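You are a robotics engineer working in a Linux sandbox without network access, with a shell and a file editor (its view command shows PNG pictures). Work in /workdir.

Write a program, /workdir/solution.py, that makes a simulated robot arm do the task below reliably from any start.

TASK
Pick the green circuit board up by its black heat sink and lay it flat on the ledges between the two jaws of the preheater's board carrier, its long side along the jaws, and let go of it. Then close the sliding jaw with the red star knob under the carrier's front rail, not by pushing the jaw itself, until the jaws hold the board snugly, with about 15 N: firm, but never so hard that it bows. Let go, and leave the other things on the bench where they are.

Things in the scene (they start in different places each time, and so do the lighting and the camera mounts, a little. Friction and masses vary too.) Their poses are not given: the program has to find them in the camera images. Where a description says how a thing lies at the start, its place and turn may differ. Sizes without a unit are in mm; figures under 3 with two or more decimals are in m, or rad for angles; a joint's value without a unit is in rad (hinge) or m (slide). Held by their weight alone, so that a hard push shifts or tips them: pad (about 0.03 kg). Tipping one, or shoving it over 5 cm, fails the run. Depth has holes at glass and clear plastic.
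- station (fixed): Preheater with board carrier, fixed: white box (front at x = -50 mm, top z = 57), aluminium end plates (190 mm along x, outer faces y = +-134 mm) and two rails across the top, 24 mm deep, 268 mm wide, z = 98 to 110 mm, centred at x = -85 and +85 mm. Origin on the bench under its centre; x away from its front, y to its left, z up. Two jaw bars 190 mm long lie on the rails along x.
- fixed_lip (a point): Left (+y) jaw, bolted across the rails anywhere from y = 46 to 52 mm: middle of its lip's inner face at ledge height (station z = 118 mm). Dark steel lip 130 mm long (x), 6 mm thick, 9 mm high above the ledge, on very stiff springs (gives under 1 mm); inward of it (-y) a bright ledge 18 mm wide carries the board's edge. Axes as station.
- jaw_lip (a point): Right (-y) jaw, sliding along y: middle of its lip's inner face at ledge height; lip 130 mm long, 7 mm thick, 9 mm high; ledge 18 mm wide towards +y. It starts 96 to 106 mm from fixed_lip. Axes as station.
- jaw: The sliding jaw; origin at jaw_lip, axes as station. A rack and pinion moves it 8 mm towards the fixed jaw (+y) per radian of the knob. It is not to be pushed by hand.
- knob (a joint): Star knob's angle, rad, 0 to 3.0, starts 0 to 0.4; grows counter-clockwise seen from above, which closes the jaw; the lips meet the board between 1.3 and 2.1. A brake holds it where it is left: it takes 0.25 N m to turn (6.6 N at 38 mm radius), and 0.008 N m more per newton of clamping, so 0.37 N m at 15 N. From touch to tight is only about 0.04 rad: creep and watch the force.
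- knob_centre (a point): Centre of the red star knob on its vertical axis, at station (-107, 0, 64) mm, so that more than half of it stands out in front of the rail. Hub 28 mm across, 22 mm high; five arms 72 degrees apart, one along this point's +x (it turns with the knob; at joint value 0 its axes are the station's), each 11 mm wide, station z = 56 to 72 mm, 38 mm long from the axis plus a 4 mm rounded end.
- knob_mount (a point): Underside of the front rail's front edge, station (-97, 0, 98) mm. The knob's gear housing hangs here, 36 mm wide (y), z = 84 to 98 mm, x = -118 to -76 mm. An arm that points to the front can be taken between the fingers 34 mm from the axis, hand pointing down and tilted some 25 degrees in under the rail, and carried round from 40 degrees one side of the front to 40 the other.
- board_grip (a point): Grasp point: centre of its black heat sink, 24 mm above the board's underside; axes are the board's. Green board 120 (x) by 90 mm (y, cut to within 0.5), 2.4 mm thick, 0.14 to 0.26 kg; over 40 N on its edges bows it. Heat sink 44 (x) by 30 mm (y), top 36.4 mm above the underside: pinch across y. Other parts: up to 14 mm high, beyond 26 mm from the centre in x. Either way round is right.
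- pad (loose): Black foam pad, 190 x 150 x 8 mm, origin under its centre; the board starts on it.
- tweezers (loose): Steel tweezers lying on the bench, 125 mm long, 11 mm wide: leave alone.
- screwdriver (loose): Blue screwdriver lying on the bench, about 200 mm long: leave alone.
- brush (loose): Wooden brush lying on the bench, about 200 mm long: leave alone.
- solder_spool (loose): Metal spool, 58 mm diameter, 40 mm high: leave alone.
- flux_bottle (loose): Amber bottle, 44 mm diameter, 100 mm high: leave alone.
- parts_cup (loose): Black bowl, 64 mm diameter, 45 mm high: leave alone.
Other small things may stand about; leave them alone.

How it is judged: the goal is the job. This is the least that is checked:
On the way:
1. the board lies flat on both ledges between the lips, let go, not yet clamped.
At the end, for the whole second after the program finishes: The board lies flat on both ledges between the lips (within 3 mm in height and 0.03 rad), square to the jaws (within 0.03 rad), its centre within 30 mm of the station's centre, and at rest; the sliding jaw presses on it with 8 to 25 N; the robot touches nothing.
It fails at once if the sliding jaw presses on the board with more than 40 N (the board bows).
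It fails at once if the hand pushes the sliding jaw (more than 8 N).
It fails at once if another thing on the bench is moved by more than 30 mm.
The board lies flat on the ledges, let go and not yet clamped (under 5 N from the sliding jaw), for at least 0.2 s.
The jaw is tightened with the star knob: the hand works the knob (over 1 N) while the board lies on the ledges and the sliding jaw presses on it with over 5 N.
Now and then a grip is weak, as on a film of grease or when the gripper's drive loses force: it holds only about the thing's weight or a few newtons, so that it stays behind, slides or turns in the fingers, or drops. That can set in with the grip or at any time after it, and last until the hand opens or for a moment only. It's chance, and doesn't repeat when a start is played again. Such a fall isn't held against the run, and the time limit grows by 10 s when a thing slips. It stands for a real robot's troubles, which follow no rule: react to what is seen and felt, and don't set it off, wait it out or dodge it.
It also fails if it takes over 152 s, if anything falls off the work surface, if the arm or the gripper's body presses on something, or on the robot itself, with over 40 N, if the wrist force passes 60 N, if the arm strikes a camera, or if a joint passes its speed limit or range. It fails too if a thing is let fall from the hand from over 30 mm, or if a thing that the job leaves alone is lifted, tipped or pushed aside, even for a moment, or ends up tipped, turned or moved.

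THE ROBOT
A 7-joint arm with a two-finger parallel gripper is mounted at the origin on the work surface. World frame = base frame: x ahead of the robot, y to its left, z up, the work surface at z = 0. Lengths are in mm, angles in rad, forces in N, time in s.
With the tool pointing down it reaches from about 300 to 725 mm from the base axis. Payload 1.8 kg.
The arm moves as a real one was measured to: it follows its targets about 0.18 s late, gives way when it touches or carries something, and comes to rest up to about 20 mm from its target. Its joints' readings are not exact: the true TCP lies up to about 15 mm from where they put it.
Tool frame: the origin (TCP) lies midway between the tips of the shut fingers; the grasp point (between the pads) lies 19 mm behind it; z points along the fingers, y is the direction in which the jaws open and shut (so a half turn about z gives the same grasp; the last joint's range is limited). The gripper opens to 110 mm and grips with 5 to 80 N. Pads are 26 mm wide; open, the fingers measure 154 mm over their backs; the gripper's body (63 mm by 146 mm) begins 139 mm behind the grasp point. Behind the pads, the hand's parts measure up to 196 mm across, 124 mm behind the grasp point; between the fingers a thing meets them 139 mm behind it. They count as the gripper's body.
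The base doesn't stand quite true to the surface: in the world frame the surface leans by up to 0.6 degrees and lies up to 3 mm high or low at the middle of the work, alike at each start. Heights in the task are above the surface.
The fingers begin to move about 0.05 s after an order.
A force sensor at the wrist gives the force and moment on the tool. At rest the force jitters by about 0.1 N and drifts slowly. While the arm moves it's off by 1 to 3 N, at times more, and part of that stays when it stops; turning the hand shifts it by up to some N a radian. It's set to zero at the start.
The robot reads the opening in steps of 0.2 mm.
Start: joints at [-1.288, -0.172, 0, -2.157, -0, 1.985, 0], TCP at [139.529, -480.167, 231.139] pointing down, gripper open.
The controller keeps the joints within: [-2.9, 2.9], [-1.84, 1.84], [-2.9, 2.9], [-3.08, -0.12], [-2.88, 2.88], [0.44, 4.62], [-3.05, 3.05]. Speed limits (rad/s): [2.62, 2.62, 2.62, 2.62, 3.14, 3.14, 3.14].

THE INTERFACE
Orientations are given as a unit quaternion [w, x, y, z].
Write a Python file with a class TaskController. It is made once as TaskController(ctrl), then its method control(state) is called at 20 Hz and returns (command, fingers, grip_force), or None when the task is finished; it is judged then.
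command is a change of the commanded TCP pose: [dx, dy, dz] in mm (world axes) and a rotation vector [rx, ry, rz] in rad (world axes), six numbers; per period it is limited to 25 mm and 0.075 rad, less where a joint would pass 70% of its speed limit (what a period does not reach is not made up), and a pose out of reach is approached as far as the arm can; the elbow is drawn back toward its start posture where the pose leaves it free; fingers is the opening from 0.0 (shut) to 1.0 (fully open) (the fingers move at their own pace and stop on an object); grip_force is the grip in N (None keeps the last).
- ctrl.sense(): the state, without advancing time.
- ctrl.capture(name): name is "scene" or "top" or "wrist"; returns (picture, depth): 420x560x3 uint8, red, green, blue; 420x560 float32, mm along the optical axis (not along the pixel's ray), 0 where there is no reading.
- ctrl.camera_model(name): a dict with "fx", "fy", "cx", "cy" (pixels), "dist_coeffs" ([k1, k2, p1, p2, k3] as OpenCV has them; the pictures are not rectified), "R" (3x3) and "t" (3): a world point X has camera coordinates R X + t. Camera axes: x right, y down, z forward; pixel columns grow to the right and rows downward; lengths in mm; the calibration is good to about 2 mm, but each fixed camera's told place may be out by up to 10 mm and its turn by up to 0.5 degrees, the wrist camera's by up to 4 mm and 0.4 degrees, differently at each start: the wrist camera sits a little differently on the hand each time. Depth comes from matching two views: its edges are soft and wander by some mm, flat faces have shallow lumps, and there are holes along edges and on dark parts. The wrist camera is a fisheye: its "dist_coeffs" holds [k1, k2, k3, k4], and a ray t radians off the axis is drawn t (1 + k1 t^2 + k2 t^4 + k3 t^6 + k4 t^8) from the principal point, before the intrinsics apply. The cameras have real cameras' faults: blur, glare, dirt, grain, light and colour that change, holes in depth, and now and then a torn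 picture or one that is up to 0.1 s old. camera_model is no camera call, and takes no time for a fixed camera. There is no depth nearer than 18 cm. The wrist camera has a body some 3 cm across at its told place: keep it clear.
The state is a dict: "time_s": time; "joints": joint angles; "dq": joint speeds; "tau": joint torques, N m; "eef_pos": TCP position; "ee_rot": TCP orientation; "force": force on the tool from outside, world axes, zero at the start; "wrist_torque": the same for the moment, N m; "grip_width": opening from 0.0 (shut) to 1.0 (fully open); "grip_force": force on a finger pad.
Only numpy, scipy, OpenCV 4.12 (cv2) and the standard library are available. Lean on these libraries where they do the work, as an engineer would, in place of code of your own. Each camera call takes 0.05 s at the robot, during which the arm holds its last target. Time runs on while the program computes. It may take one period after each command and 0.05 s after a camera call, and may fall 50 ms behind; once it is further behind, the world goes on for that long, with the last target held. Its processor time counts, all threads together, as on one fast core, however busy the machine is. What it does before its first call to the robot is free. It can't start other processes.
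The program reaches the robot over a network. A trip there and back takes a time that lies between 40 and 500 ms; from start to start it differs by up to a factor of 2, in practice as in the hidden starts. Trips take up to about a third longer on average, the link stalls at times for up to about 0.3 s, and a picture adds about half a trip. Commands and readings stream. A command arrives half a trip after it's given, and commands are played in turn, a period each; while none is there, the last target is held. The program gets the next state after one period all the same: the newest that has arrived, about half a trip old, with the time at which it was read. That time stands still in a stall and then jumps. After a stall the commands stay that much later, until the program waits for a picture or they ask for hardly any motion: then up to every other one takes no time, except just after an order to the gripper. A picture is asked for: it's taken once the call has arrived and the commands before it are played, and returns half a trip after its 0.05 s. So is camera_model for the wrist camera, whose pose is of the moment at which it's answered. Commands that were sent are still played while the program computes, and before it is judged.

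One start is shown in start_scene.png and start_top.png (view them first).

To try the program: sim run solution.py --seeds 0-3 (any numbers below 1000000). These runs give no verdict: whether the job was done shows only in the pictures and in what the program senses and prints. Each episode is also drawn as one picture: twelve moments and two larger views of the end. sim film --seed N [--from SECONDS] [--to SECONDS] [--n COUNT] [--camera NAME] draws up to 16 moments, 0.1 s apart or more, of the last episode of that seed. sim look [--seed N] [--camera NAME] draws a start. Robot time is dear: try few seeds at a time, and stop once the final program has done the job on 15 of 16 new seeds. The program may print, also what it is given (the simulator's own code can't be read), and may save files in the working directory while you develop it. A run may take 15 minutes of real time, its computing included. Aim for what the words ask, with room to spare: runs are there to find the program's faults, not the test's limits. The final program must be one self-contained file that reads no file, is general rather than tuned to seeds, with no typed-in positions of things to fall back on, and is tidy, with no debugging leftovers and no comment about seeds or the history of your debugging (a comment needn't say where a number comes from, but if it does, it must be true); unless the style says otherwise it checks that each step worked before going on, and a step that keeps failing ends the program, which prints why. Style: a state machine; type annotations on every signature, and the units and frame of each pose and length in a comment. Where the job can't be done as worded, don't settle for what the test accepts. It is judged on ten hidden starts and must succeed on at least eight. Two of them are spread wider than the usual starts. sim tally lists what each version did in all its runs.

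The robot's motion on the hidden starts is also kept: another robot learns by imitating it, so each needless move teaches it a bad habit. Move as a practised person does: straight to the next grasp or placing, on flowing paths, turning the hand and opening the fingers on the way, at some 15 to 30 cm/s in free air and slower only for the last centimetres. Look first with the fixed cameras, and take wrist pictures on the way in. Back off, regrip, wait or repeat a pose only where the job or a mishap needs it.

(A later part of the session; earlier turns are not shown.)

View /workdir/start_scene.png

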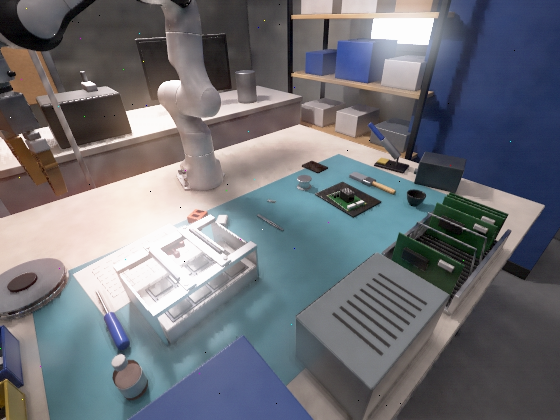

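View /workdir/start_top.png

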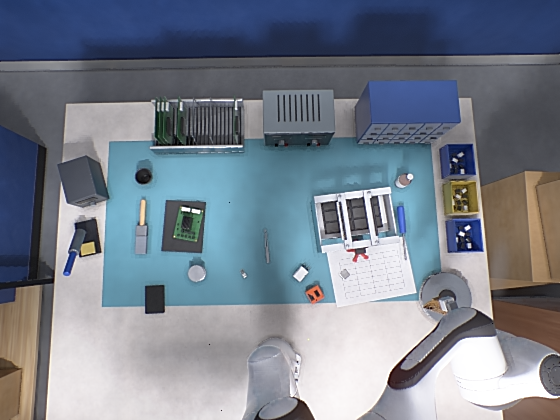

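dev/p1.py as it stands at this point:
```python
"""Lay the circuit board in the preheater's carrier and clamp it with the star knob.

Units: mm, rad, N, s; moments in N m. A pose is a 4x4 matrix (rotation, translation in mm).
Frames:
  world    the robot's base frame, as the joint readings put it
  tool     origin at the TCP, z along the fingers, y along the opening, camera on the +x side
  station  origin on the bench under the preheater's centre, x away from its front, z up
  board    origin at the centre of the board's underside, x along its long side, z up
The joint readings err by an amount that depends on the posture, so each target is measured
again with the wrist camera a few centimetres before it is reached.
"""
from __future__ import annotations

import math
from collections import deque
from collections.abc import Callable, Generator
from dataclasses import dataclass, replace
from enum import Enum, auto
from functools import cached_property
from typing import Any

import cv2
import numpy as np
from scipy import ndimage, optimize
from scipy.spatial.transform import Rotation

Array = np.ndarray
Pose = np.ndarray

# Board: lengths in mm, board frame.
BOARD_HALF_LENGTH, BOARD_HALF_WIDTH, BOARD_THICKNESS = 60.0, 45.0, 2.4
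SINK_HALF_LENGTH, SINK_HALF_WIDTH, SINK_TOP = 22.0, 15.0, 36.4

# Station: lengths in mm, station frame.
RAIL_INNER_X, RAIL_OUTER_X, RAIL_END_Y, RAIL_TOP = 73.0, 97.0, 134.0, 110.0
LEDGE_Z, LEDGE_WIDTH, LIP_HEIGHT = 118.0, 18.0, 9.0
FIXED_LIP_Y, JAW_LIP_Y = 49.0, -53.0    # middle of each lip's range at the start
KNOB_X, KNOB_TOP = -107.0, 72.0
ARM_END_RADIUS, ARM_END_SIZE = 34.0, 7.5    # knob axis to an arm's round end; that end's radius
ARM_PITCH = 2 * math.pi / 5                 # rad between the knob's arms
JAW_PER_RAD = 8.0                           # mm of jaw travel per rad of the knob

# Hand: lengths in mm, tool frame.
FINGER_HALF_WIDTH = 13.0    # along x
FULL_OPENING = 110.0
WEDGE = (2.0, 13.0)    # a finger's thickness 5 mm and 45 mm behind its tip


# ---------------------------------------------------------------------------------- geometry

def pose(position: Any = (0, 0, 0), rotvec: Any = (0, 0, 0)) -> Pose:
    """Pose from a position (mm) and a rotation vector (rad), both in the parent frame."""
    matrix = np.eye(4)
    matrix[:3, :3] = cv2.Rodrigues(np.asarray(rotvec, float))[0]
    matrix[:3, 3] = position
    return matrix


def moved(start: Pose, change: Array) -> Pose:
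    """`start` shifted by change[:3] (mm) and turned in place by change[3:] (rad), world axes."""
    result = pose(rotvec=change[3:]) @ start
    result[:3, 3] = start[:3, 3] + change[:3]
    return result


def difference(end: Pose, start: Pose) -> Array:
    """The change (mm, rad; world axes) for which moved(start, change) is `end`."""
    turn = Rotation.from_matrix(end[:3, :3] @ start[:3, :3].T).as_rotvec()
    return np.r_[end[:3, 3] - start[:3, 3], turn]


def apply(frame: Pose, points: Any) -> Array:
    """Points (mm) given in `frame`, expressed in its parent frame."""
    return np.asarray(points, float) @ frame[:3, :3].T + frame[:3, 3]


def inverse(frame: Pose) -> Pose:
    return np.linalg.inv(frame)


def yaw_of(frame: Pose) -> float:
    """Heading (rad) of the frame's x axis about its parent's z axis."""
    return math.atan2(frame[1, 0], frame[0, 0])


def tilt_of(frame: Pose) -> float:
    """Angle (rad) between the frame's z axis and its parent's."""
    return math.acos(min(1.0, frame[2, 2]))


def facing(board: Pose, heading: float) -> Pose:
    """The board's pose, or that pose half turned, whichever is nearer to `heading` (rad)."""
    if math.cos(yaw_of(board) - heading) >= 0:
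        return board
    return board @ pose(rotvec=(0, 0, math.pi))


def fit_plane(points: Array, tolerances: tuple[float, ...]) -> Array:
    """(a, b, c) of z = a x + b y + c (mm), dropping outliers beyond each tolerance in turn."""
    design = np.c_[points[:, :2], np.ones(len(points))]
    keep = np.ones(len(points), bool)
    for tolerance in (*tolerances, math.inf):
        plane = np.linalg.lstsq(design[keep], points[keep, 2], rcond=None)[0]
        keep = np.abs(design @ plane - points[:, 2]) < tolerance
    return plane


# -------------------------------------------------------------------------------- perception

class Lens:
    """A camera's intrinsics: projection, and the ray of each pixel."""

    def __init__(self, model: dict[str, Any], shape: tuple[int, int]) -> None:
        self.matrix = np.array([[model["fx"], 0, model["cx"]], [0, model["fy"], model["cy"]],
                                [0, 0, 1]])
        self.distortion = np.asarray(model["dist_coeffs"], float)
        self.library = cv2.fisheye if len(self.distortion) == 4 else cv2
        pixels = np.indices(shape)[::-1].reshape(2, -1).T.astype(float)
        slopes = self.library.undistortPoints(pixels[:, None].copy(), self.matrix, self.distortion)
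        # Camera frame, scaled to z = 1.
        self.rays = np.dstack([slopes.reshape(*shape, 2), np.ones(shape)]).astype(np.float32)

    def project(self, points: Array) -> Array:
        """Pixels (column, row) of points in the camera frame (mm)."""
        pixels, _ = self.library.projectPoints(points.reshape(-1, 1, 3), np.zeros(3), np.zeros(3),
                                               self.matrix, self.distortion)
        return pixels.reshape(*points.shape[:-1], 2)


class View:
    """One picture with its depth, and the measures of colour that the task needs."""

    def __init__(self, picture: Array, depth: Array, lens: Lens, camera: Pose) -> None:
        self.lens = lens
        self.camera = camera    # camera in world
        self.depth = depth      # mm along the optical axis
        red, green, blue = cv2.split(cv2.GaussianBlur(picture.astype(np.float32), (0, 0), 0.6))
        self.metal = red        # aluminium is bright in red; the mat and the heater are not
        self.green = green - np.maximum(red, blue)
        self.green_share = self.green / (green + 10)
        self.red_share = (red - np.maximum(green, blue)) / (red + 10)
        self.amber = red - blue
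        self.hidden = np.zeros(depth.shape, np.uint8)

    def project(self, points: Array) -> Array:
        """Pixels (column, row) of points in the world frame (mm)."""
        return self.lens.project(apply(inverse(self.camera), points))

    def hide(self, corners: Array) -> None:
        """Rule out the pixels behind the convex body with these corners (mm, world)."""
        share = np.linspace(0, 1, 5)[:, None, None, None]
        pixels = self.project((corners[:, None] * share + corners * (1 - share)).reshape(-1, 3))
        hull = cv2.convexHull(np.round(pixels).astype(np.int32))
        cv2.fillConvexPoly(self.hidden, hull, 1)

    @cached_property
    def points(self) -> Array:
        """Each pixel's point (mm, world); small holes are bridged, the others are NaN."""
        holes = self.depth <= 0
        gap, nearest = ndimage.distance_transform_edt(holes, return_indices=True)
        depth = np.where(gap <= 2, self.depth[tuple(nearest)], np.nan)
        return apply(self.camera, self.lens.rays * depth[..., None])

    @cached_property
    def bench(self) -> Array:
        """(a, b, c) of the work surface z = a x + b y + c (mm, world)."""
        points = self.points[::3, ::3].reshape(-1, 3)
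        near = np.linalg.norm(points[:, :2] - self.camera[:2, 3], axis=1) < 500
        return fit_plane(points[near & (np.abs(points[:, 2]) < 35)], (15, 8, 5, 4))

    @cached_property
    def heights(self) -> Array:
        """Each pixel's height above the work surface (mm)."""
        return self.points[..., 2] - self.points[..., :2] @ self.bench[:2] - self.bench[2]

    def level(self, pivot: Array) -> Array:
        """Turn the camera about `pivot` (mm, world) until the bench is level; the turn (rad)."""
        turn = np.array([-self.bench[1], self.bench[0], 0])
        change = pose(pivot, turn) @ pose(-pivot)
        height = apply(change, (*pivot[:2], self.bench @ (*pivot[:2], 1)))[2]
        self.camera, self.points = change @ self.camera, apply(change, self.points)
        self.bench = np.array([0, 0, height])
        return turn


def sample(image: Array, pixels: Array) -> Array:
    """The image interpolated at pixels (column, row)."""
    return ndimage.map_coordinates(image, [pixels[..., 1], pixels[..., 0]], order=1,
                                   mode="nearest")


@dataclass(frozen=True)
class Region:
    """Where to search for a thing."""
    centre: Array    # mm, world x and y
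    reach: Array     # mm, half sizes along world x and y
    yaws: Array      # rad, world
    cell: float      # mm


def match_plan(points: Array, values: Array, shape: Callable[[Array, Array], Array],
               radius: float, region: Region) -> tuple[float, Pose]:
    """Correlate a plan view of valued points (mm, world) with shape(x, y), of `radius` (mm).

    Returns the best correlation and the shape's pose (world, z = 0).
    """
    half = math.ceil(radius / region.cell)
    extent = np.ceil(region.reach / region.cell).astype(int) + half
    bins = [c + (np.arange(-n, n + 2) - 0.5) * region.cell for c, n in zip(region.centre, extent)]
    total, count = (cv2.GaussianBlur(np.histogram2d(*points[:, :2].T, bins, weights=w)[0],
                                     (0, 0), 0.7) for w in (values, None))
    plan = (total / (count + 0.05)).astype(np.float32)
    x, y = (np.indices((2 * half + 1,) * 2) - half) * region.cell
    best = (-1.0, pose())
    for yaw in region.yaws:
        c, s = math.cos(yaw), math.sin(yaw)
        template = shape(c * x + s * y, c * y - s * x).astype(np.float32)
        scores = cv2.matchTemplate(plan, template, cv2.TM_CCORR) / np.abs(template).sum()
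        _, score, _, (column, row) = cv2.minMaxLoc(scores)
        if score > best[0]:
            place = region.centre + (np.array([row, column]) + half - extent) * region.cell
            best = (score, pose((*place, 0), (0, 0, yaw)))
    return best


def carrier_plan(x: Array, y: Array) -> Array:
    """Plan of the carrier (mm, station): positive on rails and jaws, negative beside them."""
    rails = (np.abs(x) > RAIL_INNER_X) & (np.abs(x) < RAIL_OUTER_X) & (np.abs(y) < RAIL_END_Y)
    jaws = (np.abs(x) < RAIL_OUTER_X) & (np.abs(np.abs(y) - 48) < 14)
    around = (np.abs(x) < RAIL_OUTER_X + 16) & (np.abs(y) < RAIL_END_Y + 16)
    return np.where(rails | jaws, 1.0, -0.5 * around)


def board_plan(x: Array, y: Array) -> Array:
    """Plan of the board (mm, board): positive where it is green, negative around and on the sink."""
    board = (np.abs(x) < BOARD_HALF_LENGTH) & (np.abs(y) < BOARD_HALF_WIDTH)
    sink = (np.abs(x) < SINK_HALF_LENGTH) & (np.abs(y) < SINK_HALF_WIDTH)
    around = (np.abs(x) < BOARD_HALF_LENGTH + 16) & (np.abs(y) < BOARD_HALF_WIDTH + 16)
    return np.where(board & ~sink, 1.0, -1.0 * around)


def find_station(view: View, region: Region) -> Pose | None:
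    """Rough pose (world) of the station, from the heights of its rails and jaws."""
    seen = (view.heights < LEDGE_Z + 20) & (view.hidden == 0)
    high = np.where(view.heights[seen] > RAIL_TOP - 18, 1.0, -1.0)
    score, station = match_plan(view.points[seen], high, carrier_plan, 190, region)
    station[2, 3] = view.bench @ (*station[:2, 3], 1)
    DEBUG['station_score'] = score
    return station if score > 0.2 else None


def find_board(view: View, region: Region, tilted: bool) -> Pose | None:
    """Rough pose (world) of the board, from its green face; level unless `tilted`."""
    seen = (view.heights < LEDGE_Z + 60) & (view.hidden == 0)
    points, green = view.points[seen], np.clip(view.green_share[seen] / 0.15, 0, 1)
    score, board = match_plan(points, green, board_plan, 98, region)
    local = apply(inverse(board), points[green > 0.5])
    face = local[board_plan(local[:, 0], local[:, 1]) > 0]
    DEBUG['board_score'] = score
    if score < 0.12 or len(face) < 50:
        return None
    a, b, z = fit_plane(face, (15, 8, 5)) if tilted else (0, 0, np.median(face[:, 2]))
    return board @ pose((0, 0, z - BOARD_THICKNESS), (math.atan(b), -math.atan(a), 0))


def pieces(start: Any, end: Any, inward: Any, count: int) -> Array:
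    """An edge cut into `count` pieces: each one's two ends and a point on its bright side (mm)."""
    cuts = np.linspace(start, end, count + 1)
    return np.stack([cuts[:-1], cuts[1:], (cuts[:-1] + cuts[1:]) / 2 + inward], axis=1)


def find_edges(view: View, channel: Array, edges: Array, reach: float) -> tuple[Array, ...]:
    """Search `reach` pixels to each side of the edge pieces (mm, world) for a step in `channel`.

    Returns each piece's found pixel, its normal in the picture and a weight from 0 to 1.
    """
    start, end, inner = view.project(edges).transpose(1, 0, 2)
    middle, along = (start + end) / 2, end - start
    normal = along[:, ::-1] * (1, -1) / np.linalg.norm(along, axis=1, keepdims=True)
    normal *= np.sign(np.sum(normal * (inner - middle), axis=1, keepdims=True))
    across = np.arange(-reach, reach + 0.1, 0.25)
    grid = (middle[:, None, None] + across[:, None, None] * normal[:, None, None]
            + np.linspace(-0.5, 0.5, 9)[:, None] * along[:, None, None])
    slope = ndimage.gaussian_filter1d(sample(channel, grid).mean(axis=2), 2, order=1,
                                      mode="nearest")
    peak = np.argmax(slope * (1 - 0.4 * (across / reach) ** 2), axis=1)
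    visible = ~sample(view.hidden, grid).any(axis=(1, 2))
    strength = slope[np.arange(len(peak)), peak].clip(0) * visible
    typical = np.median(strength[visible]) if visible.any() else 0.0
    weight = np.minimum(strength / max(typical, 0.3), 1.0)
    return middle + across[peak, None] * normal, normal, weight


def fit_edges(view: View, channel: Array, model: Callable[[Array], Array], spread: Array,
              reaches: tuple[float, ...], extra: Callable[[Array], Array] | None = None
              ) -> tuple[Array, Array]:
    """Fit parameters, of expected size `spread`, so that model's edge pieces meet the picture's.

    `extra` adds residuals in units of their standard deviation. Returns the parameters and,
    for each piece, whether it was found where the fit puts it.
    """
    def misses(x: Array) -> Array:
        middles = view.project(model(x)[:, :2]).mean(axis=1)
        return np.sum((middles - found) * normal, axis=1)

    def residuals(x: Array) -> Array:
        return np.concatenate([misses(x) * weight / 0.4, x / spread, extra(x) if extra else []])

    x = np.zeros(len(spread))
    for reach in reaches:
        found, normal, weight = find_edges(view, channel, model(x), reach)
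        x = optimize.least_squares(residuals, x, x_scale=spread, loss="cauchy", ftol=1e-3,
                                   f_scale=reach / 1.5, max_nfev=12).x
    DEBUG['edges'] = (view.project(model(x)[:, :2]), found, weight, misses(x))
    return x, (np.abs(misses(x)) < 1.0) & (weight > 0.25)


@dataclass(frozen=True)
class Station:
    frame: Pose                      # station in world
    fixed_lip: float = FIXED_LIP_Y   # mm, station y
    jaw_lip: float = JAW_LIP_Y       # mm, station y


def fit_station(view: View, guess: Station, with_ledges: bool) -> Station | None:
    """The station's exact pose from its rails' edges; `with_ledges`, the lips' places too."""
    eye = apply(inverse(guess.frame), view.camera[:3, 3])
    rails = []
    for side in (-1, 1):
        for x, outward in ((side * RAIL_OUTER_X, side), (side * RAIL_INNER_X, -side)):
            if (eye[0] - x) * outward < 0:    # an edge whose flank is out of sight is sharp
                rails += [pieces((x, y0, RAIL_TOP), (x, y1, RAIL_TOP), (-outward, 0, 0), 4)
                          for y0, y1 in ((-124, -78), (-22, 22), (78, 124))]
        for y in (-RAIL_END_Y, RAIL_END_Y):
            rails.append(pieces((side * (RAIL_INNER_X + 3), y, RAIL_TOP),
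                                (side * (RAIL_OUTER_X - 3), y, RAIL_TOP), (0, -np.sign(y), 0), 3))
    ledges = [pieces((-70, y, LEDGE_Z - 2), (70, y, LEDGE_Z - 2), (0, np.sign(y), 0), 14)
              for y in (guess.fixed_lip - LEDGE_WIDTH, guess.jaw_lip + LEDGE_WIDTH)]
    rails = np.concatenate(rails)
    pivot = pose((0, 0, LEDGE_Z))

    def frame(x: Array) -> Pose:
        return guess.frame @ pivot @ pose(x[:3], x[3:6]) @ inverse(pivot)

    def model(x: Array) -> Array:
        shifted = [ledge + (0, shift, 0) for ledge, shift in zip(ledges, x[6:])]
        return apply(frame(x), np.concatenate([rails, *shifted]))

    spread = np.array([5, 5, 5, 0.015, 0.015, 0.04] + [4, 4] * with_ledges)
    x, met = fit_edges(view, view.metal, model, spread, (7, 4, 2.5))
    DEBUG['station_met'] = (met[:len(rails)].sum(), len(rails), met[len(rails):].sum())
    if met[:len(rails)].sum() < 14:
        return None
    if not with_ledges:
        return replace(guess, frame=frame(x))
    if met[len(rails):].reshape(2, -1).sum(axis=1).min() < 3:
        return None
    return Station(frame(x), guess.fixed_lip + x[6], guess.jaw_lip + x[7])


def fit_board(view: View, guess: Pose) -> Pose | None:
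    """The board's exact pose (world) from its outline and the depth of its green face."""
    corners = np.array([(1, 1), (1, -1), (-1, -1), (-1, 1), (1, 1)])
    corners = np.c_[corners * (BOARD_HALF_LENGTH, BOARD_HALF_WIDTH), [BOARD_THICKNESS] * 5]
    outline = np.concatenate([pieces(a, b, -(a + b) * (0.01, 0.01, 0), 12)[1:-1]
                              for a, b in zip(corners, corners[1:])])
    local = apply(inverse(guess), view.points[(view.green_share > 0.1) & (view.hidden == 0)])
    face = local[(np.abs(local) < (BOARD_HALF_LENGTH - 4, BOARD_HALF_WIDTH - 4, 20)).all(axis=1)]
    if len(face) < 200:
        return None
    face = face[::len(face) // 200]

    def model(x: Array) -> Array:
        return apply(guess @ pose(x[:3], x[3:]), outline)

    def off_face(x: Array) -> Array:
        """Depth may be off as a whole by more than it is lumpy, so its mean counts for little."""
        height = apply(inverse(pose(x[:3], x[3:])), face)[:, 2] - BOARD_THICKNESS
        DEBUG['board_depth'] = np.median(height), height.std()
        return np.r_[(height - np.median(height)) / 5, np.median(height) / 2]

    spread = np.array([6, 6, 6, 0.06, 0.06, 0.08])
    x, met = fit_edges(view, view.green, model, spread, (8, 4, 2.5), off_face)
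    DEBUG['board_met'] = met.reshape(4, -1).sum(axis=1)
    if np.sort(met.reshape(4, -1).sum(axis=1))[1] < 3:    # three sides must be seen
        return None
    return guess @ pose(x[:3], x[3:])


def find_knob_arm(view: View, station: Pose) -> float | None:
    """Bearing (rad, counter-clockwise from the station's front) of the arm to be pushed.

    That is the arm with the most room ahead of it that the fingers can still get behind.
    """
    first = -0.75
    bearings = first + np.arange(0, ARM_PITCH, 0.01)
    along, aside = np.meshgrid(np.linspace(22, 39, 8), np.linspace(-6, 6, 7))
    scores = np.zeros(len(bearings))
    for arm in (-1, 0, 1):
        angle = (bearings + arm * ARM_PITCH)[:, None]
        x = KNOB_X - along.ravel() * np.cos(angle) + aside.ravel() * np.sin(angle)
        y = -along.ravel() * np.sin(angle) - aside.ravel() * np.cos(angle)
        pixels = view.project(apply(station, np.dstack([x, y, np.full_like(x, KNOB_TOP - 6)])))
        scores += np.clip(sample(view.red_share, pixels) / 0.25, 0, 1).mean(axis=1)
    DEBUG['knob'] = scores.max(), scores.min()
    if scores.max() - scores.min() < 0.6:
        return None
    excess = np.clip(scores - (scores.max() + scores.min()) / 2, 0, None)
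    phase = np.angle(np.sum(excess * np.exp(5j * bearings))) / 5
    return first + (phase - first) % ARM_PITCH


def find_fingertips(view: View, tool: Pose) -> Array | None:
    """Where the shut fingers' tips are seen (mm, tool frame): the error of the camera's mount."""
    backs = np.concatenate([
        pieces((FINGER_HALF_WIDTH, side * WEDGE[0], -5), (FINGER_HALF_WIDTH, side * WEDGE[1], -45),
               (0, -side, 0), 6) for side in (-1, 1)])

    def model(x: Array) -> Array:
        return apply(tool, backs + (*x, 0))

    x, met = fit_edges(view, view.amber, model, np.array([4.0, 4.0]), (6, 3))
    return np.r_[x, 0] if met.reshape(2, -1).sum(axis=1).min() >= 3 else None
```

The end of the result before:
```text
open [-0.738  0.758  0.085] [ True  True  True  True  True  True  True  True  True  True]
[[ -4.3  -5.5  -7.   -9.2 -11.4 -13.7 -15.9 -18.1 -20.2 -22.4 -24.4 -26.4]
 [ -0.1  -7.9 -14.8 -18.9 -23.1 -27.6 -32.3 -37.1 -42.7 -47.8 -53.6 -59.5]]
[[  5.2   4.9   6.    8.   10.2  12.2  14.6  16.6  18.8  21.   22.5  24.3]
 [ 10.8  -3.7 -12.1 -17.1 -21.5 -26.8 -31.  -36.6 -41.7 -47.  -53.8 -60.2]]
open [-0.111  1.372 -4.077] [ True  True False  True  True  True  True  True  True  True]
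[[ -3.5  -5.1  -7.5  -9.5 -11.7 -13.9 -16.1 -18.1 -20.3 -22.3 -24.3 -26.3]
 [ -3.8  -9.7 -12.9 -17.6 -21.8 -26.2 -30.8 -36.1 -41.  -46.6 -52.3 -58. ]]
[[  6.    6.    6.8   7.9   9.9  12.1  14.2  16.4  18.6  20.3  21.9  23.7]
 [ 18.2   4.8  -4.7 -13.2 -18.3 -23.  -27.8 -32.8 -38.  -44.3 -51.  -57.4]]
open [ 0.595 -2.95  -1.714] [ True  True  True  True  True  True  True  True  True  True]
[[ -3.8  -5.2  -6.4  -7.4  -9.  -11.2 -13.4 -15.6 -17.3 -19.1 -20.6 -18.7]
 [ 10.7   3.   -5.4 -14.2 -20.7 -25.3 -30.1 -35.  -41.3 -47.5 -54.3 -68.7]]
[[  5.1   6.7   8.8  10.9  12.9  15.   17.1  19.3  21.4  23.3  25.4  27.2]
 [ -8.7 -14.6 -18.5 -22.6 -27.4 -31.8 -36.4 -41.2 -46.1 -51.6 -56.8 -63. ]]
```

```bash
cd /workdir; python3 - <<'E'
s=open('dev/p1.py').read()
s=s.replace("WEDGE = (2.0, 13.0)    # a finger's thickness 5 mm and 45 mm behind its tip","FINGER_TAPER = 0.45         # a finger's thickness per mm behind its tip")
s=s.replace('''    backs = np.concatenate([
        pieces((FINGER_HALF_WIDTH, side * WEDGE[0], -5), (FINGER_HALF_WIDTH, side * WEDGE[1], -45),
               (0, -side, 0), 6) for side in (-1, 1)])
''','''    backs = np.concatenate([
        pieces(*[(FINGER_HALF_WIDTH, side * FINGER_TAPER * z, -z) for z in (12, 52)],
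               (0, -side, 0), 6) for side in (-1, 1)])
''')
open('dev/p1.py','w').write(s)
E
cat > dev/p2.py <<'E'


def hide_hand(view: View, tool: Pose, opening: float) -> None:
    """Rule out the pixels behind the fingers (`opening` in mm) and the hand; `tool` in world."""
    margin = 4.0
    width = FINGER_HALF_WIDTH + margin
    for side in (-1, 1):
        view.hide(apply(tool, [(x, side * (opening / 2 + y), -z) for x in (-width, width)
                               for z in (0, 110) for y in (-margin, margin + FINGER_TAPER * z)]))
    view.hide(apply(tool, [(x, y, -155) for x in (-30, 35) for y in (-80, 80)]))


def hide_board(view: View, board: Pose) -> None:
    """Rule out the pixels behind the board (pose in world) and its parts."""
    view.hide(apply(board, [(x * (BOARD_HALF_LENGTH + 2), y * (BOARD_HALF_WIDTH + 2), z)
                            for x in (-1, 1) for y in (-1, 1) for z in (0, 4)]))


def around(frame: Pose, reach: float, turn: float) -> Region:
    """Region within `reach` (mm) and `turn` (rad) of a pose (world)."""
    yaws = yaw_of(frame) + np.linspace(-turn, turn, 2 * max(3, round(turn / 0.08)) + 1)
    return Region(frame[:2, 3], np.full(2, reach), yaws, 3.0 if reach < 100 else 4.0)


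def workspace(turn: float) -> Region:
    """All of the bench that is within reach in front of the robot, and yaws to +-`turn` (rad)."""
    return Region(np.array([500.0, 0]), np.array([250.0, 520]), np.arange(-turn, turn, 0.06), 5.0)


def is_seated(board: Pose, station: Station) -> bool:
    """Whether the board (pose in world) lies flat on both ledges, between the lips."""
    local = facing(inverse(station.frame) @ board, 0)
    x, y, z = local[:3, 3]
    DEBUG['seated'] = np.r_[x, y - (station.fixed_lip + station.jaw_lip) / 2, z - LEDGE_Z, Rotation.from_matrix(local[:3, :3]).as_rotvec()]
    play = (station.fixed_lip - station.jaw_lip) / 2 - BOARD_HALF_WIDTH
    return (abs(x) < 22 and abs(y - (station.fixed_lip + station.jaw_lip) / 2) < play + 2
            and abs(z - LEDGE_Z) < 4 and tilt_of(local) < 0.06 and abs(yaw_of(local)) < 0.15)


# ------------------------------------------------------------------------------------ motion

PERIOD = 0.05          # s
SERVO_LAG = 0.2        # s from a target's arrival to the arm following it
LAST_JOINT_PLAY = 0.014    # rad by which friction holds the last joint back


def rounded_path(corners: list[Array], radius: float) -> Array:
    """Points (mm) along a polyline whose corners are cut off within `radius` (mm)."""
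    points = [corners[0]]
    share = np.linspace(0, 1, 25)[:, None]
    for index, corner in enumerate(corners[1:-1], 1):
        ends = []
        for other in (index - 1, index + 1):
            leg = corners[other] - corner
            most = 1.0 if other in (0, len(corners) - 1) else 0.5
            ends.append(corner + leg * min(most, radius / (np.linalg.norm(leg) + 1e-6)))
        points.extend((1 - share) ** 2 * ends[0] + 2 * share * (1 - share) * corner
                      + share ** 2 * ends[1])
    return np.array([*points, corners[-1]])


def trajectory(start: Pose, end: Pose, via: list[Array], speed: float, radius: float = 120,
               turn_within: tuple[float, float] = (0, 1)) -> list[Pose]:
    """A pose (world) per period, from rest to rest past the points `via` (mm), at `speed` (mm/s).

    The hand turns during the share `turn_within` of the time.
    """
    path = rounded_path([start[:3, 3], *via, end[:3, 3]], radius)
    travelled = np.r_[0, np.cumsum(np.linalg.norm(np.diff(path, axis=0), axis=1))]
    turn = difference(end, start)[3:]
    ramp = 0.5    # s to speed up, and again to slow down
    duration = max(travelled[-1] / speed + ramp, 2 * ramp * min(1, math.sqrt(travelled[-1] / 40)),
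                   1.5 * np.linalg.norm(turn) / (turn_within[1] - turn_within[0]), 4 * PERIOD)
    times = np.linspace(0, duration, math.ceil(duration / PERIOD) + 1)[1:]
    pace = np.sin(np.clip(np.minimum(times, duration + PERIOD - times) / ramp, 0, 1) * math.pi / 2)
    done = np.cumsum(pace ** 2) / np.sum(pace ** 2)
    positions = np.array([np.interp(done * travelled[-1], travelled, axis) for axis in path.T]).T
    turned = np.interp(times / duration, turn_within, (0, 1))
    return [moved(start, np.r_[position - start[:3, 3], turn * share ** 2 * (3 - 2 * share)])
            for position, share in zip(positions, turned)]


class Arm:
    """Makes the soft, late arm follow a goal by learning how far its target must lead it."""

    def __init__(self, state: dict[str, Any]) -> None:
        self.skew = np.zeros(3)       # rad, world: the hand's true turn beyond its reading
        self.offset = np.zeros(6)     # mm, rad, world: from the goal to the target sent
        self.twist = 0.0              # rad about tool z, added against the last joint's friction
        self.lag = 0.6                # s from giving a goal to reading that the arm is there
        self.read(state)
        self.goal = self.pose         # TCP in world
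        self.target = self.pose       # TCP in world
        self.history: deque[tuple[Pose, Array]] = deque([(self.goal, self.offset)] * 40, maxlen=40)

    def read(self, state: dict[str, Any]) -> None:
        self.state = state
        turn = Rotation.from_quat(state["ee_rot"], scalar_first=True).as_rotvec()
        self.pose = moved(pose(state["eef_pos"], turn), np.r_[0, 0, 0, self.skew])  # TCP in world
        self.force = np.asarray(state["force"], float)       # N, world, on the tool
        self.opening = state["grip_width"] * FULL_OPENING    # mm

    def correct_skew(self, turn: Array) -> None:
        """Take the hand to be turned by `turn` (rad, world) more than was thought."""
        change = np.r_[0, 0, 0, turn]
        self.skew = self.skew + turn
        self.goal, self.target = moved(self.goal, change), moved(self.target, change)
        self.read(self.state)
        self.arrive()

    def arrive(self) -> None:
        """Note that all targets sent have been played."""
        self.history.extend([(self.goal, self.offset)] * self.history.maxlen)

    def relax(self, goal: Pose) -> None:
        """Make `goal` (world) the goal, without moving the target."""
        self.offset = self.offset + difference(self.goal, goal)
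        self.goal = goal
        self.arrive()

    def past_goal(self) -> Pose:
        """The goal (world) that the latest reading answers."""
        return self.history[-round(self.lag / PERIOD)][0]

    def miss(self) -> tuple[Array, Array]:
        """From the arm to the nearest goal of about a lag ago (mm, rad; world), and its offset."""
        steps = round(self.lag / PERIOD)
        window = [self.history[-age] for age in range(max(1, steps - 3), min(steps + 6, 40))]
        goal, offset = min(window, key=lambda entry: np.linalg.norm(
            (entry[0] - self.pose)[:3] * (100, 100, 100, 1)))
        return difference(goal, self.pose), offset

    def command(self, goal: Pose, learn: Array) -> Array:
        """Change of target (mm, rad; world) for this goal; `learn` (6x6) picks the axes to mend."""
        miss, offset = self.miss()
        speed = np.linalg.norm(self.past_goal()[:3, 3] - self.history[
            -round(self.lag / PERIOD) - 1][0][:3, 3]) / PERIOD
        gain = 0.18 / (1 + (speed / 60) ** 2)
        limit = np.repeat([25, 0.07], 3)
        self.offset = np.clip(self.offset + gain * learn @ (offset + miss - self.offset),
                              -limit, limit)
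        axis = goal[:3, 2]
        if learn.any():
            wanted = LAST_JOINT_PLAY * math.tanh(difference(goal, self.pose)[3:] @ axis / 0.004)
            self.twist += 0.3 * (wanted - self.twist)
        change = difference(moved(goal, self.offset + np.r_[0, 0, 0, self.twist * axis]),
                            self.target)
        change /= max(1, np.linalg.norm(change[:3]) / 20, np.linalg.norm(change[3:]) / 0.065)
        self.goal, self.target = goal, moved(self.target, change)
        self.history.append((goal, self.offset))
        return change


ALL_AXES, NO_AXES = np.eye(6), np.zeros((6, 6))


def all_but(direction: Array) -> Array:
    """Projection (6x6) that leaves out shifts along a unit direction (world)."""
    return np.eye(6) - np.outer(np.r_[direction, 0, 0, 0], np.r_[direction, 0, 0, 0])


# -------------------------------------------------------------------------------------- task

UP = np.array([0, 0, 1.0])
DOWN = pose(rotvec=(math.pi, 0, 0))       # tool pointing down, its x along the parent's x
GRASP = pose((0, 0, 11)) @ DOWN           # tool in board: fingertips well clear of its face
GRASP_OPENING = 64.0                      # mm
GRIP_FORCE = 45.0                         # N
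TRAVEL_SPEED = 280.0                      # mm/s
CLEAR_HEIGHT = 175.0                      # mm, world: the TCP passes over the station here
PLACE_HOVER = (-30.0, 0.0, LEDGE_Z + 36)  # mm, board in station: leaves the ledges' ends in sight
KNOB_TILT = 0.3                           # rad by which the hand leans away from the rail
CLAMP_FORCE = 15.0                        # N
BRAKE_TORQUE, TORQUE_PER_NEWTON = 0.25, 0.008    # N m; N m per N of clamping

Steps = Generator[Array, None, Any]    # yields one change of target per period


class State(Enum):
    SURVEY = auto()
    APPROACH = auto()
    GRASP = auto()
    CARRY = auto()
    SEAT = auto()
    RELEASE = auto()
    GO_TO_KNOB = auto()
    TURN_KNOB = auto()
    WITHDRAW = auto()
    FIND_LOST_BOARD = auto()
    DONE = auto()


class GiveUp(Exception):
    """The job cannot be finished; the message says why."""


def knob_axes(bearing: float) -> tuple[Array, Array]:
    """Outward and closing directions (station frame) of the knob's arm at `bearing` (rad)."""
    c, s = math.cos(bearing), math.sin(bearing)
    return np.array([-c, -s, 0]), np.array([s, -c, 0])


def push_pose(bearing: float, behind: float = 0.0) -> Pose:
    """Tool in station, the shut fingers' back `behind` (mm) the end of the arm at `bearing`."""
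    outward, closing = knob_axes(bearing)
    touch = (np.array([KNOB_X, 0, KNOB_TOP]) + (ARM_END_RADIUS + 4) * outward
             - (ARM_END_SIZE + behind) * closing)
    depth = 15.0    # mm from the fingertips up to where they touch
    return (pose(touch, (0, -KNOB_TILT, 0)) @ pose(rotvec=(0, 0, bearing)) @ DOWN
            @ pose((0, -FINGER_TAPER * depth, depth)))


class TaskController:
    """State machine: each state is a generator that yields commands and returns the next state."""

    MAX_VISITS = 5

    def __init__(self, ctrl: Any) -> None:
        self.ctrl = ctrl
        self.arm = Arm(ctrl.sense())
        self.opening = FULL_OPENING    # mm, as ordered
        self.lenses: dict[str, Lens] = {}
        self.mount = pose()            # wrist camera in tool
        self.station = Station(pose())
        self.board = pose()            # board in world, where last seen lying
        self.held = inverse(GRASP)     # board in tool
        self.bearing = 0.0             # rad: the knob's arm, counter-clockwise from the front
        self.tight_bearing: float | None = None    # rad: where the lips should meet the board
        self.steps = self.run()

    def control(self, state: dict[str, Any]) -> tuple[Array, float, float] | None:
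        self.arm.read(state)
        change = next(self.steps, None)
        return None if change is None else (change, self.opening / FULL_OPENING, GRIP_FORCE)

    def run(self) -> Steps:
        visits = dict.fromkeys(State, 0)
        state = State.SURVEY
        try:
            while state is not State.DONE:
                visits[state] += 1
                if visits[state] > self.MAX_VISITS:
                    raise GiveUp("this step keeps failing")
                self.say(state.name)
                state = yield from getattr(self, state.name.lower())()
            self.say("done")
        except GiveUp as reason:
            self.say(f"giving up in {state.name}: {reason}")

    def say(self, message: str) -> None:
        print(f"{self.arm.state['time_s']:6.1f} s  {message}")

    # Building blocks

    def follow(self, poses: list[Pose], stop: Callable[[], bool] | None = None,
               learn: Array = ALL_AXES) -> Steps:
        """Go through the poses (world); returns False as soon as `stop` says so."""
        for goal in poses:
            if stop and stop():
                return False
            yield self.arm.command(goal, learn)
        return True

    def wait_until(self, ready: Callable[[], bool], timeout: float, learn: Array) -> Steps:
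        """Keep the goal until `ready`, for at most `timeout` (s); returns whether it was."""
        yield from self.follow([self.arm.goal] * round(timeout / PERIOD), ready, learn)
        return ready()

    def brake(self) -> Steps:
        """Come smoothly to rest from the present speed."""
        step = difference(self.arm.goal, self.arm.history[-2][0])
        for share in np.linspace(1, 0, 7)[1:]:
            yield self.arm.command(moved(self.arm.goal, step * share), NO_AXES)

    def capture(self, name: str) -> tuple[Array, Array, Lens]:
        picture, depth = self.ctrl.capture(name)
        self.arm.read(self.ctrl.sense())
        self.arm.arrive()
        if name not in self.lenses:
            asked = self.arm.state["time_s"]
            model = self.ctrl.camera_model(name)
            self.lenses[name] = Lens(model, depth.shape)
        return picture, depth, self.lenses[name]

    def camera_pose(self, model: dict[str, Any]) -> Pose:
        """Camera in world."""
        return inverse(np.block([[model["R"], np.c_[model["t"]]], [0, 0, 0, 1]]))

    def look_fixed(self, name: str) -> View:
        """A fixed camera's view, with heights counted from the bench."""
        model = self.ctrl.camera_model(name)
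        picture, depth = self.ctrl.capture(name)
        view = View(picture, depth, Lens(model, depth.shape), self.camera_pose(model))
        view.points[..., 2] = view.heights
        view.bench = np.zeros(3)
        return view

    def look_wrist(self) -> Steps:
        """Let the arm catch up, then return the wrist camera's view, levelled by the bench."""
        yield from self.follow([self.arm.goal] * 8, learn=NO_AXES)
        picture, depth = self.ctrl.capture("wrist")
        self.arm.read(self.ctrl.sense())
        view = View(picture, depth, self.wrist_lens, self.arm.pose @ self.mount)
        self.arm.correct_skew(view.level(self.arm.pose[:3, 3]))
        hide_hand(view, self.arm.pose, self.arm.opening)
        return view

    def measure_station(self, view: View, with_ledges: bool) -> Station | None:
        rough = find_station(view, around(self.station.frame, 45, 0.1))
        if rough is None:
            return None
        return fit_station(view, replace(self.station, frame=rough), with_ledges)

    def measure_board(self, view: View, region: Region) -> Pose | None:
        rough = find_board(view, region, tilted=True)
        return None if rough is None else fit_board(view, rough)

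    def board_lost(self) -> bool:
        return self.arm.opening < SINK_HALF_WIDTH

    # States

    def survey(self) -> Steps:
        """Find the station and the board with the fixed cameras."""
        station = board = None
        for name in ("top", "top", "scene"):
            view = self.look_fixed(name)
            station = find_station(view, workspace(1.0)) if station is None else station
            board = find_board(view, workspace(math.pi / 2), False) if board is None else board
            if station is not None and board is not None:
                break
        else:
            raise GiveUp("cannot see the station" if station is None else "cannot see the board")
        self.station, self.board = Station(station), board

        asked = self.ctrl.sense()["time_s"]
        model = self.ctrl.camera_model("wrist")
        self.arm.read(self.ctrl.sense())
        self.arm.lag = float(np.clip(self.arm.state["time_s"] - asked, 0.05, 0.7)) + SERVO_LAG
        self.mount = inverse(self.arm.pose) @ self.camera_pose(model)
        self.wrist_lens = Lens(model, view.depth.shape)
        yield from ()
        return State.APPROACH

    def approach(self) -> Steps:
        """Bring the open fingers over the heat sink and measure the board."""
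        self.opening = GRASP_OPENING
        heading = math.atan2(self.board[1, 3], self.board[0, 3])
        hover = facing(self.board, heading) @ pose((0, 0, 70)) @ GRASP
        start = self.arm.goal[:3, 3]
        via = []
        if np.linalg.norm(hover[:2, 3] - start[:2]) > 60:
            height = max(CLEAR_HEIGHT, hover[2, 3])
            via = [np.r_[start[:2], height]] * bool(start[2] < height - 20)
            via.append(np.r_[hover[:2, 3], max(height, start[2])])
        yield from self.follow(trajectory(self.arm.goal, hover, via, TRAVEL_SPEED))
        for _ in range(2):
            view = yield from self.look_wrist()
            board = self.measure_board(view, around(self.board, 45, 0.3))
            if board is not None:
                self.board = facing(board, yaw_of(hover))
                return State.GRASP
        self.say("the board is not where it was expected")
        return State.FIND_LOST_BOARD

    def grasp(self) -> Steps:
        """Come down astride the heat sink and pinch it."""
        if tilt_of(self.board) > 0.7:
            raise GiveUp("the board lies too steeply to be picked up")
        grasp = self.board @ GRASP
        above = apply(self.board, (0, 0, SINK_TOP + 25))
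        rest = self.arm.force

        def bumped() -> bool:
            return (self.arm.force - rest)[2] > 6

        def arrived() -> bool:
            miss = grasp[:3, :3].T @ difference(grasp, self.arm.pose)[:3]
            return bumped() or bool((np.abs(miss) < (4, 3, 4)).all())

        path = trajectory(self.arm.goal, grasp, [above], 90, 20, (0, 0.7))
        yield from self.follow(path, bumped)
        yield from self.wait_until(arrived, 2.5, ALL_AXES)
        if bumped():
            self.say("the fingers met something on the way down")
            return State.FIND_LOST_BOARD
        self.opening = 0.0
        yield from self.wait_until(
            lambda: self.board_lost() or self.arm.state["grip_force"] > GRIP_FORCE / 2, 2, NO_AXES)
        if abs(self.arm.opening - 2 * SINK_HALF_WIDTH) > 5:
            self.say(f"the fingers closed to {self.arm.opening:.0f} mm, not on the heat sink")
            return State.FIND_LOST_BOARD
        self.held = inverse(GRASP)
        return State.CARRY

    def carry(self) -> Steps:
        """Bring the board over the jaws, and measure it and the lips in one picture."""
        hover = self.station.frame @ pose(PLACE_HOVER) @ inverse(self.held)
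        start = self.arm.goal[:3, 3]
        corner = np.r_[start[:2], hover[2, 3] + 5 * (start[2] < LEDGE_Z)]
        path = trajectory(self.arm.goal, hover, [corner], TRAVEL_SPEED,
                          110 if start[2] < LEDGE_Z else 15, (0.2, 1))
        if not (yield from self.follow(path, self.board_lost)):
            yield from self.brake()
        for _ in range(3):
            if self.board_lost():
                break
            view = yield from self.look_wrist()
            board = self.measure_board(view, around(self.arm.pose @ self.held, 30, 0.2))
            if board is None or self.board_lost():
                continue
            hide_board(view, board)
            station = self.measure_station(view, with_ledges=True)
            if station is not None:
                self.station = station
                self.held = inverse(self.arm.pose) @ facing(board, yaw_of(station.frame))
                return State.SEAT
        if not self.board_lost():
            raise GiveUp("cannot make out the board and the jaws")
        self.say("the board slipped out of the fingers")
        return State.FIND_LOST_BOARD

    def seat(self) -> Steps:
        """Lower the board between the lips until the ledges bear it."""
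        station, arm = self.station, self.arm
        middle = (station.fixed_lip + station.jaw_lip) / 2
        play = (station.fixed_lip - station.jaw_lip) / 2 - BOARD_HALF_WIDTH
        rest = arm.force

        def tool_at(height: float) -> Pose:
            """Tool in world for the board `height` (mm) above its seat."""
            return station.frame @ pose((-4, middle, LEDGE_Z + height)) @ inverse(self.held)

        def board_now() -> Pose:
            """Board in station, relative to its seat."""
            return pose((0, -middle, -LEDGE_Z)) @ inverse(station.frame) @ arm.pose @ self.held

        def lined_up() -> bool:
            board = board_now()
            return abs(board[1, 3]) + BOARD_HALF_LENGTH * abs(yaw_of(board)) < 0.45 * play

        def touched() -> bool:
            return (arm.force - rest)[2] > 3 or self.board_lost()

        gate = LIP_HEIGHT + 6
        yield from self.follow(trajectory(arm.goal, tool_at(gate), [], 60, turn_within=(0, 0.7)),
                               touched)
        yield from self.wait_until(lambda: lined_up() or touched(), 4, ALL_AXES)
        height = gate
        while not touched() and height > -14:
            height -= PERIOD * float(np.clip(6 + 1.5 * height, 6, 20))
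            yield arm.command(tool_at(height), all_but(UP))
        if self.board_lost():
            self.say("the board slipped out of the fingers")
            return State.FIND_LOST_BOARD
        self.say(f"touch {d6(board_now())} play {play:.1f} cmd {height:.1f}")
        if board_now()[2, 3] > LIP_HEIGHT / 2 + 1:
            self.say("the board touched down too high")
            return State.CARRY
        self.board = arm.pose @ self.held
        return State.RELEASE

    def release(self) -> Steps:
        """Open the fingers, easing off the ledges as they let go."""
        self.opening = GRASP_OPENING
        eased = moved(self.arm.goal, np.r_[UP * (self.arm.pose - self.arm.goal)[2, 3], 0, 0, 0])
        yield from self.follow(trajectory(self.arm.goal, eased, [], 30), learn=NO_AXES)
        if not (yield from self.wait_until(lambda: self.arm.opening > 2 * SINK_HALF_WIDTH + 6, 2,
                                           NO_AXES)):
            raise GiveUp("the fingers do not open")
        return State.GO_TO_KNOB

    def go_to_knob(self) -> Steps:
        """Swing over the front rail, shutting the fingers; check the board, measure the knob."""
        frame, arm = self.station.frame, self.arm
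        hover = frame @ pose((-14, 4, 48)) @ push_pose(-0.4, 6)
        height = frame[2, 3] + CLEAR_HEIGHT + 5
        via = [np.r_[corner[:2, 3], height] for corner in (arm.goal, hover)]
        path = trajectory(arm.goal, hover, via, 220, 50, (0.25, 1))
        clear = next(i for i, goal in enumerate(path) if goal[2, 3] > height - 8)
        yield from self.follow(path[:clear])
        self.opening = 0.0
        yield from self.follow(path[clear:])
        for _ in range(3):
            view = yield from self.look_wrist()
            board = self.measure_board(view, around(self.board, 45, 0.2))
            station = self.measure_station(view, with_ledges=False)
            if board is None or station is None:
                continue
            self.station, self.board = station, board
            seated = is_seated(board, station)
            self.say(f"seated {DEBUG['seated']}")
            if not seated:
                self.say("the board does not lie flat between the lips")
                return State.APPROACH
            bearing = find_knob_arm(view, station.frame)
            view.hidden[:] = 0
            tips = find_fingertips(view, arm.pose)
            if bearing is not None and tips is not None:
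                self.bearing, self.tips = bearing, tips
                return State.TURN_KNOB
        raise GiveUp("cannot make out the board and the knob")

    def turn_knob(self) -> Steps:
        """Push an arm of the knob round until the torque has risen by that of the clamping."""
        arm, station = self.arm, self.station
        frame = pose(-arm.pose[:3, :3] @ self.tips) @ station.frame
        meet = self.bearing + (station.fixed_lip - station.jaw_lip - 2 * BOARD_HALF_WIDTH) / JAW_PER_RAD
        self.say(f"bearing {self.bearing:.2f} meet {meet:.2f} tips {self.tips}")
        lead = self.bearing - 0.17
        start = frame @ push_pose(self.bearing, 6)
        bearings = np.linspace(-1.2, 2.2, 341)
        track = np.array([(frame @ push_pose(b))[:3, 3] for b in bearings])
        yield from self.follow(trajectory(arm.goal, start, [start[:3, 3] - 30 * start[:3, 2]], 70, 20, (0, 0.7)))
        yield from self.follow([arm.goal] * 10)
        zero = arm.force
        lead = self.bearing - 6 / 38
        rate = 0.0
        torques = []
        baseline = None
        while lead < meet + 1.0:
            now = bearings[np.argmin(np.linalg.norm(track - arm.pose[:3, 3], axis=1))]
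            outward, closing = knob_axes(now)
            push = frame[:3, :3].T @ (zero - arm.force)
            torque = (ARM_END_RADIUS * push @ closing + ARM_END_SIZE * push @ outward) / 1000
            torques.append(torque)
            self.trace = (now, lead, torque, push @ closing, push @ outward, push[2], meet)
            if np.mean(torques[-5:]) > 0.39:
                break
            rate = min(rate + 0.08, float(np.clip(1.2 * (meet - 0.05 - lead), 0.08, 0.7)))
            lead += rate * PERIOD
            yield arm.command(frame @ push_pose(lead), all_but(frame[:3, :3] @ closing))
        yield from self.follow([arm.goal] * 20, learn=NO_AXES)
        self.bearing, self.frame = now, frame
        return State.WITHDRAW

    def withdraw(self) -> Steps:
        """Back off the knob's arm, rise, and check that the board still lies flat."""
        back = self.frame @ push_pose(self.bearing, 8)
        end = self.frame @ pose((-25, 0, 60)) @ push_pose(self.bearing, 12)
        yield from self.follow(trajectory(self.arm.goal, end, [back[:3, 3]], 120, 12), learn=NO_AXES)
        view = yield from self.look_wrist()
        board = self.measure_board(view, around(self.board, 45, 0.2))
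        station = self.measure_station(view, with_ledges=False)
        self.say(f"{is_seated(board, station)} {DEBUG['seated']}")
        return State.DONE
E
cat > dev/harness.py <<'E'


DEBUG = {}
np.set_printoptions(precision=3, suppress=True, linewidth=170)
def d6(T): return np.r_[T[:3,3],Rotation.from_matrix(T[:3,:3]).as_rotvec()]
import pickle as _p, traceback as _tb
_Base = TaskController
class _Ctrl:
    def __init__(s, c, o): s.c = c; s.o = o
    def sense(s): return s.c.sense()
    def camera_model(s, n):
        m = s.c.camera_model(n); s.o.models[n] = m; return m
    def capture(s, n):
        r = s.c.capture(n); s.o.pics.append(dict(name=n, im=r[0], dp=r[1], st=s.c.sense(), tag=s.o.tag, pre={k: getattr(s.o, k) for k in ('station', 'board', 'held')}, skew=s.o.arm.skew)); return r
class TaskController(_Base):
    def __init__(s, c):
        s.log = []; s.pics = []; s.models = {}; s.tag = ''; s.trace = None
        super().__init__(_Ctrl(c, s))
    def say(s, m):
        if m.isupper(): s.tag = m
        super().say(m)
    def control(s, st):
        try: r = super().control(st)
        except Exception: print(_tb.format_exc()); r = None
        a = s.arm
        s.log.append(dict(st=st, goal=a.goal, target=a.target, pose=a.pose, offset=a.offset, skew=a.skew, tag=s.tag, trace=s.trace, opening=s.opening)); s.trace = None
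        if r is None:
            for p in s.pics: p['pre']['station'] = vars(p['pre']['station'])
            name = '%d' % abs(s.models['top']['t'][2] * 100 % 100000)
            print('id', name, 'lag', a.lag)
            _p.dump(dict(log=s.log, pics=s.pics, models=s.models, mount=s.mount, lag=a.lag), open('/workdir/data/run_%s.pkl' % name, 'wb'))
        return r
E
cat dev/p1.py dev/p2.py dev/harness.py > dev/run.py; sim run dev/run.py --seeds 0-1
```

```text
seed 0: ran (39.23 s, 0.84 s of it while the program computed)
  peaks (forces smoothed over 0.04 s; joint_speed as a share of its limit): {'wrist_N': 32.71, 'joint_speed': 0.41}
  printed:
       0.0 s  SURVEY
       1.1 s  APPROACH
       5.0 s  GRASP
       8.9 s  CARRY
      12.2 s  SEAT
      16.9 s  touch [-0.233  0.476 -1.62  -0.001 -0.001 -0.004] play 6.8 cmd -13.2
      16.9 s  RELEASE
      17.8 s  GO_TO_KNOB
      20.5 s  seated [ 0.831  1.621 -0.74  -0.003  0.015 -0.012]
      20.5 s  TURN_KNOB
      20.5 s  bearing -0.42 meet 1.29 tips [0.022 1.342 0.   ]
      34.2 s  WITHDRAW
      37.6 s  True [ 0.803  1.6   -0.711 -0.002  0.008 -0.011]
      37.6 s  done
    id 17913 lag 0.6582999999999999
seed 1: ran (38.67 s, 0.81 s of it while the program computed)
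  peaks (forces smoothed over 0.04 s; joint_speed as a share of its limit): {'wrist_N': 15.09, 'joint_speed': 0.44}
  printed:
       0.0 s  SURVEY
       1.2 s  APPROACH
       6.5 s  GRASP
       9.5 s  CARRY
      13.2 s  SEAT
      18.2 s  touch [-0.271 -1.659  1.271 -0.001  0.003 -0.002] play 7.2 cmd -11.1
      18.2 s  RELEASE
      19.2 s  GO_TO_KNOB
      22.0 s  seated [ 0.995  0.604 -0.736  0.003 -0.002  0.001]
      22.0 s  TURN_KNOB
      22.0 s  bearing -0.47 meet 1.34 tips [ 0.56  -2.416  0.   ]
      34.5 s  WITHDRAW
      37.0 s  False [-3.295  6.152  6.833 -0.172 -0.049 -0.118]
      37.0 s  done
    id 19480 lag 0.6917
seed 0 drawn, picture: /workdir/pics/film_13_0.png
seed 1 drawn, picture: /workdir/pics/film_13_1.png
2 run
```

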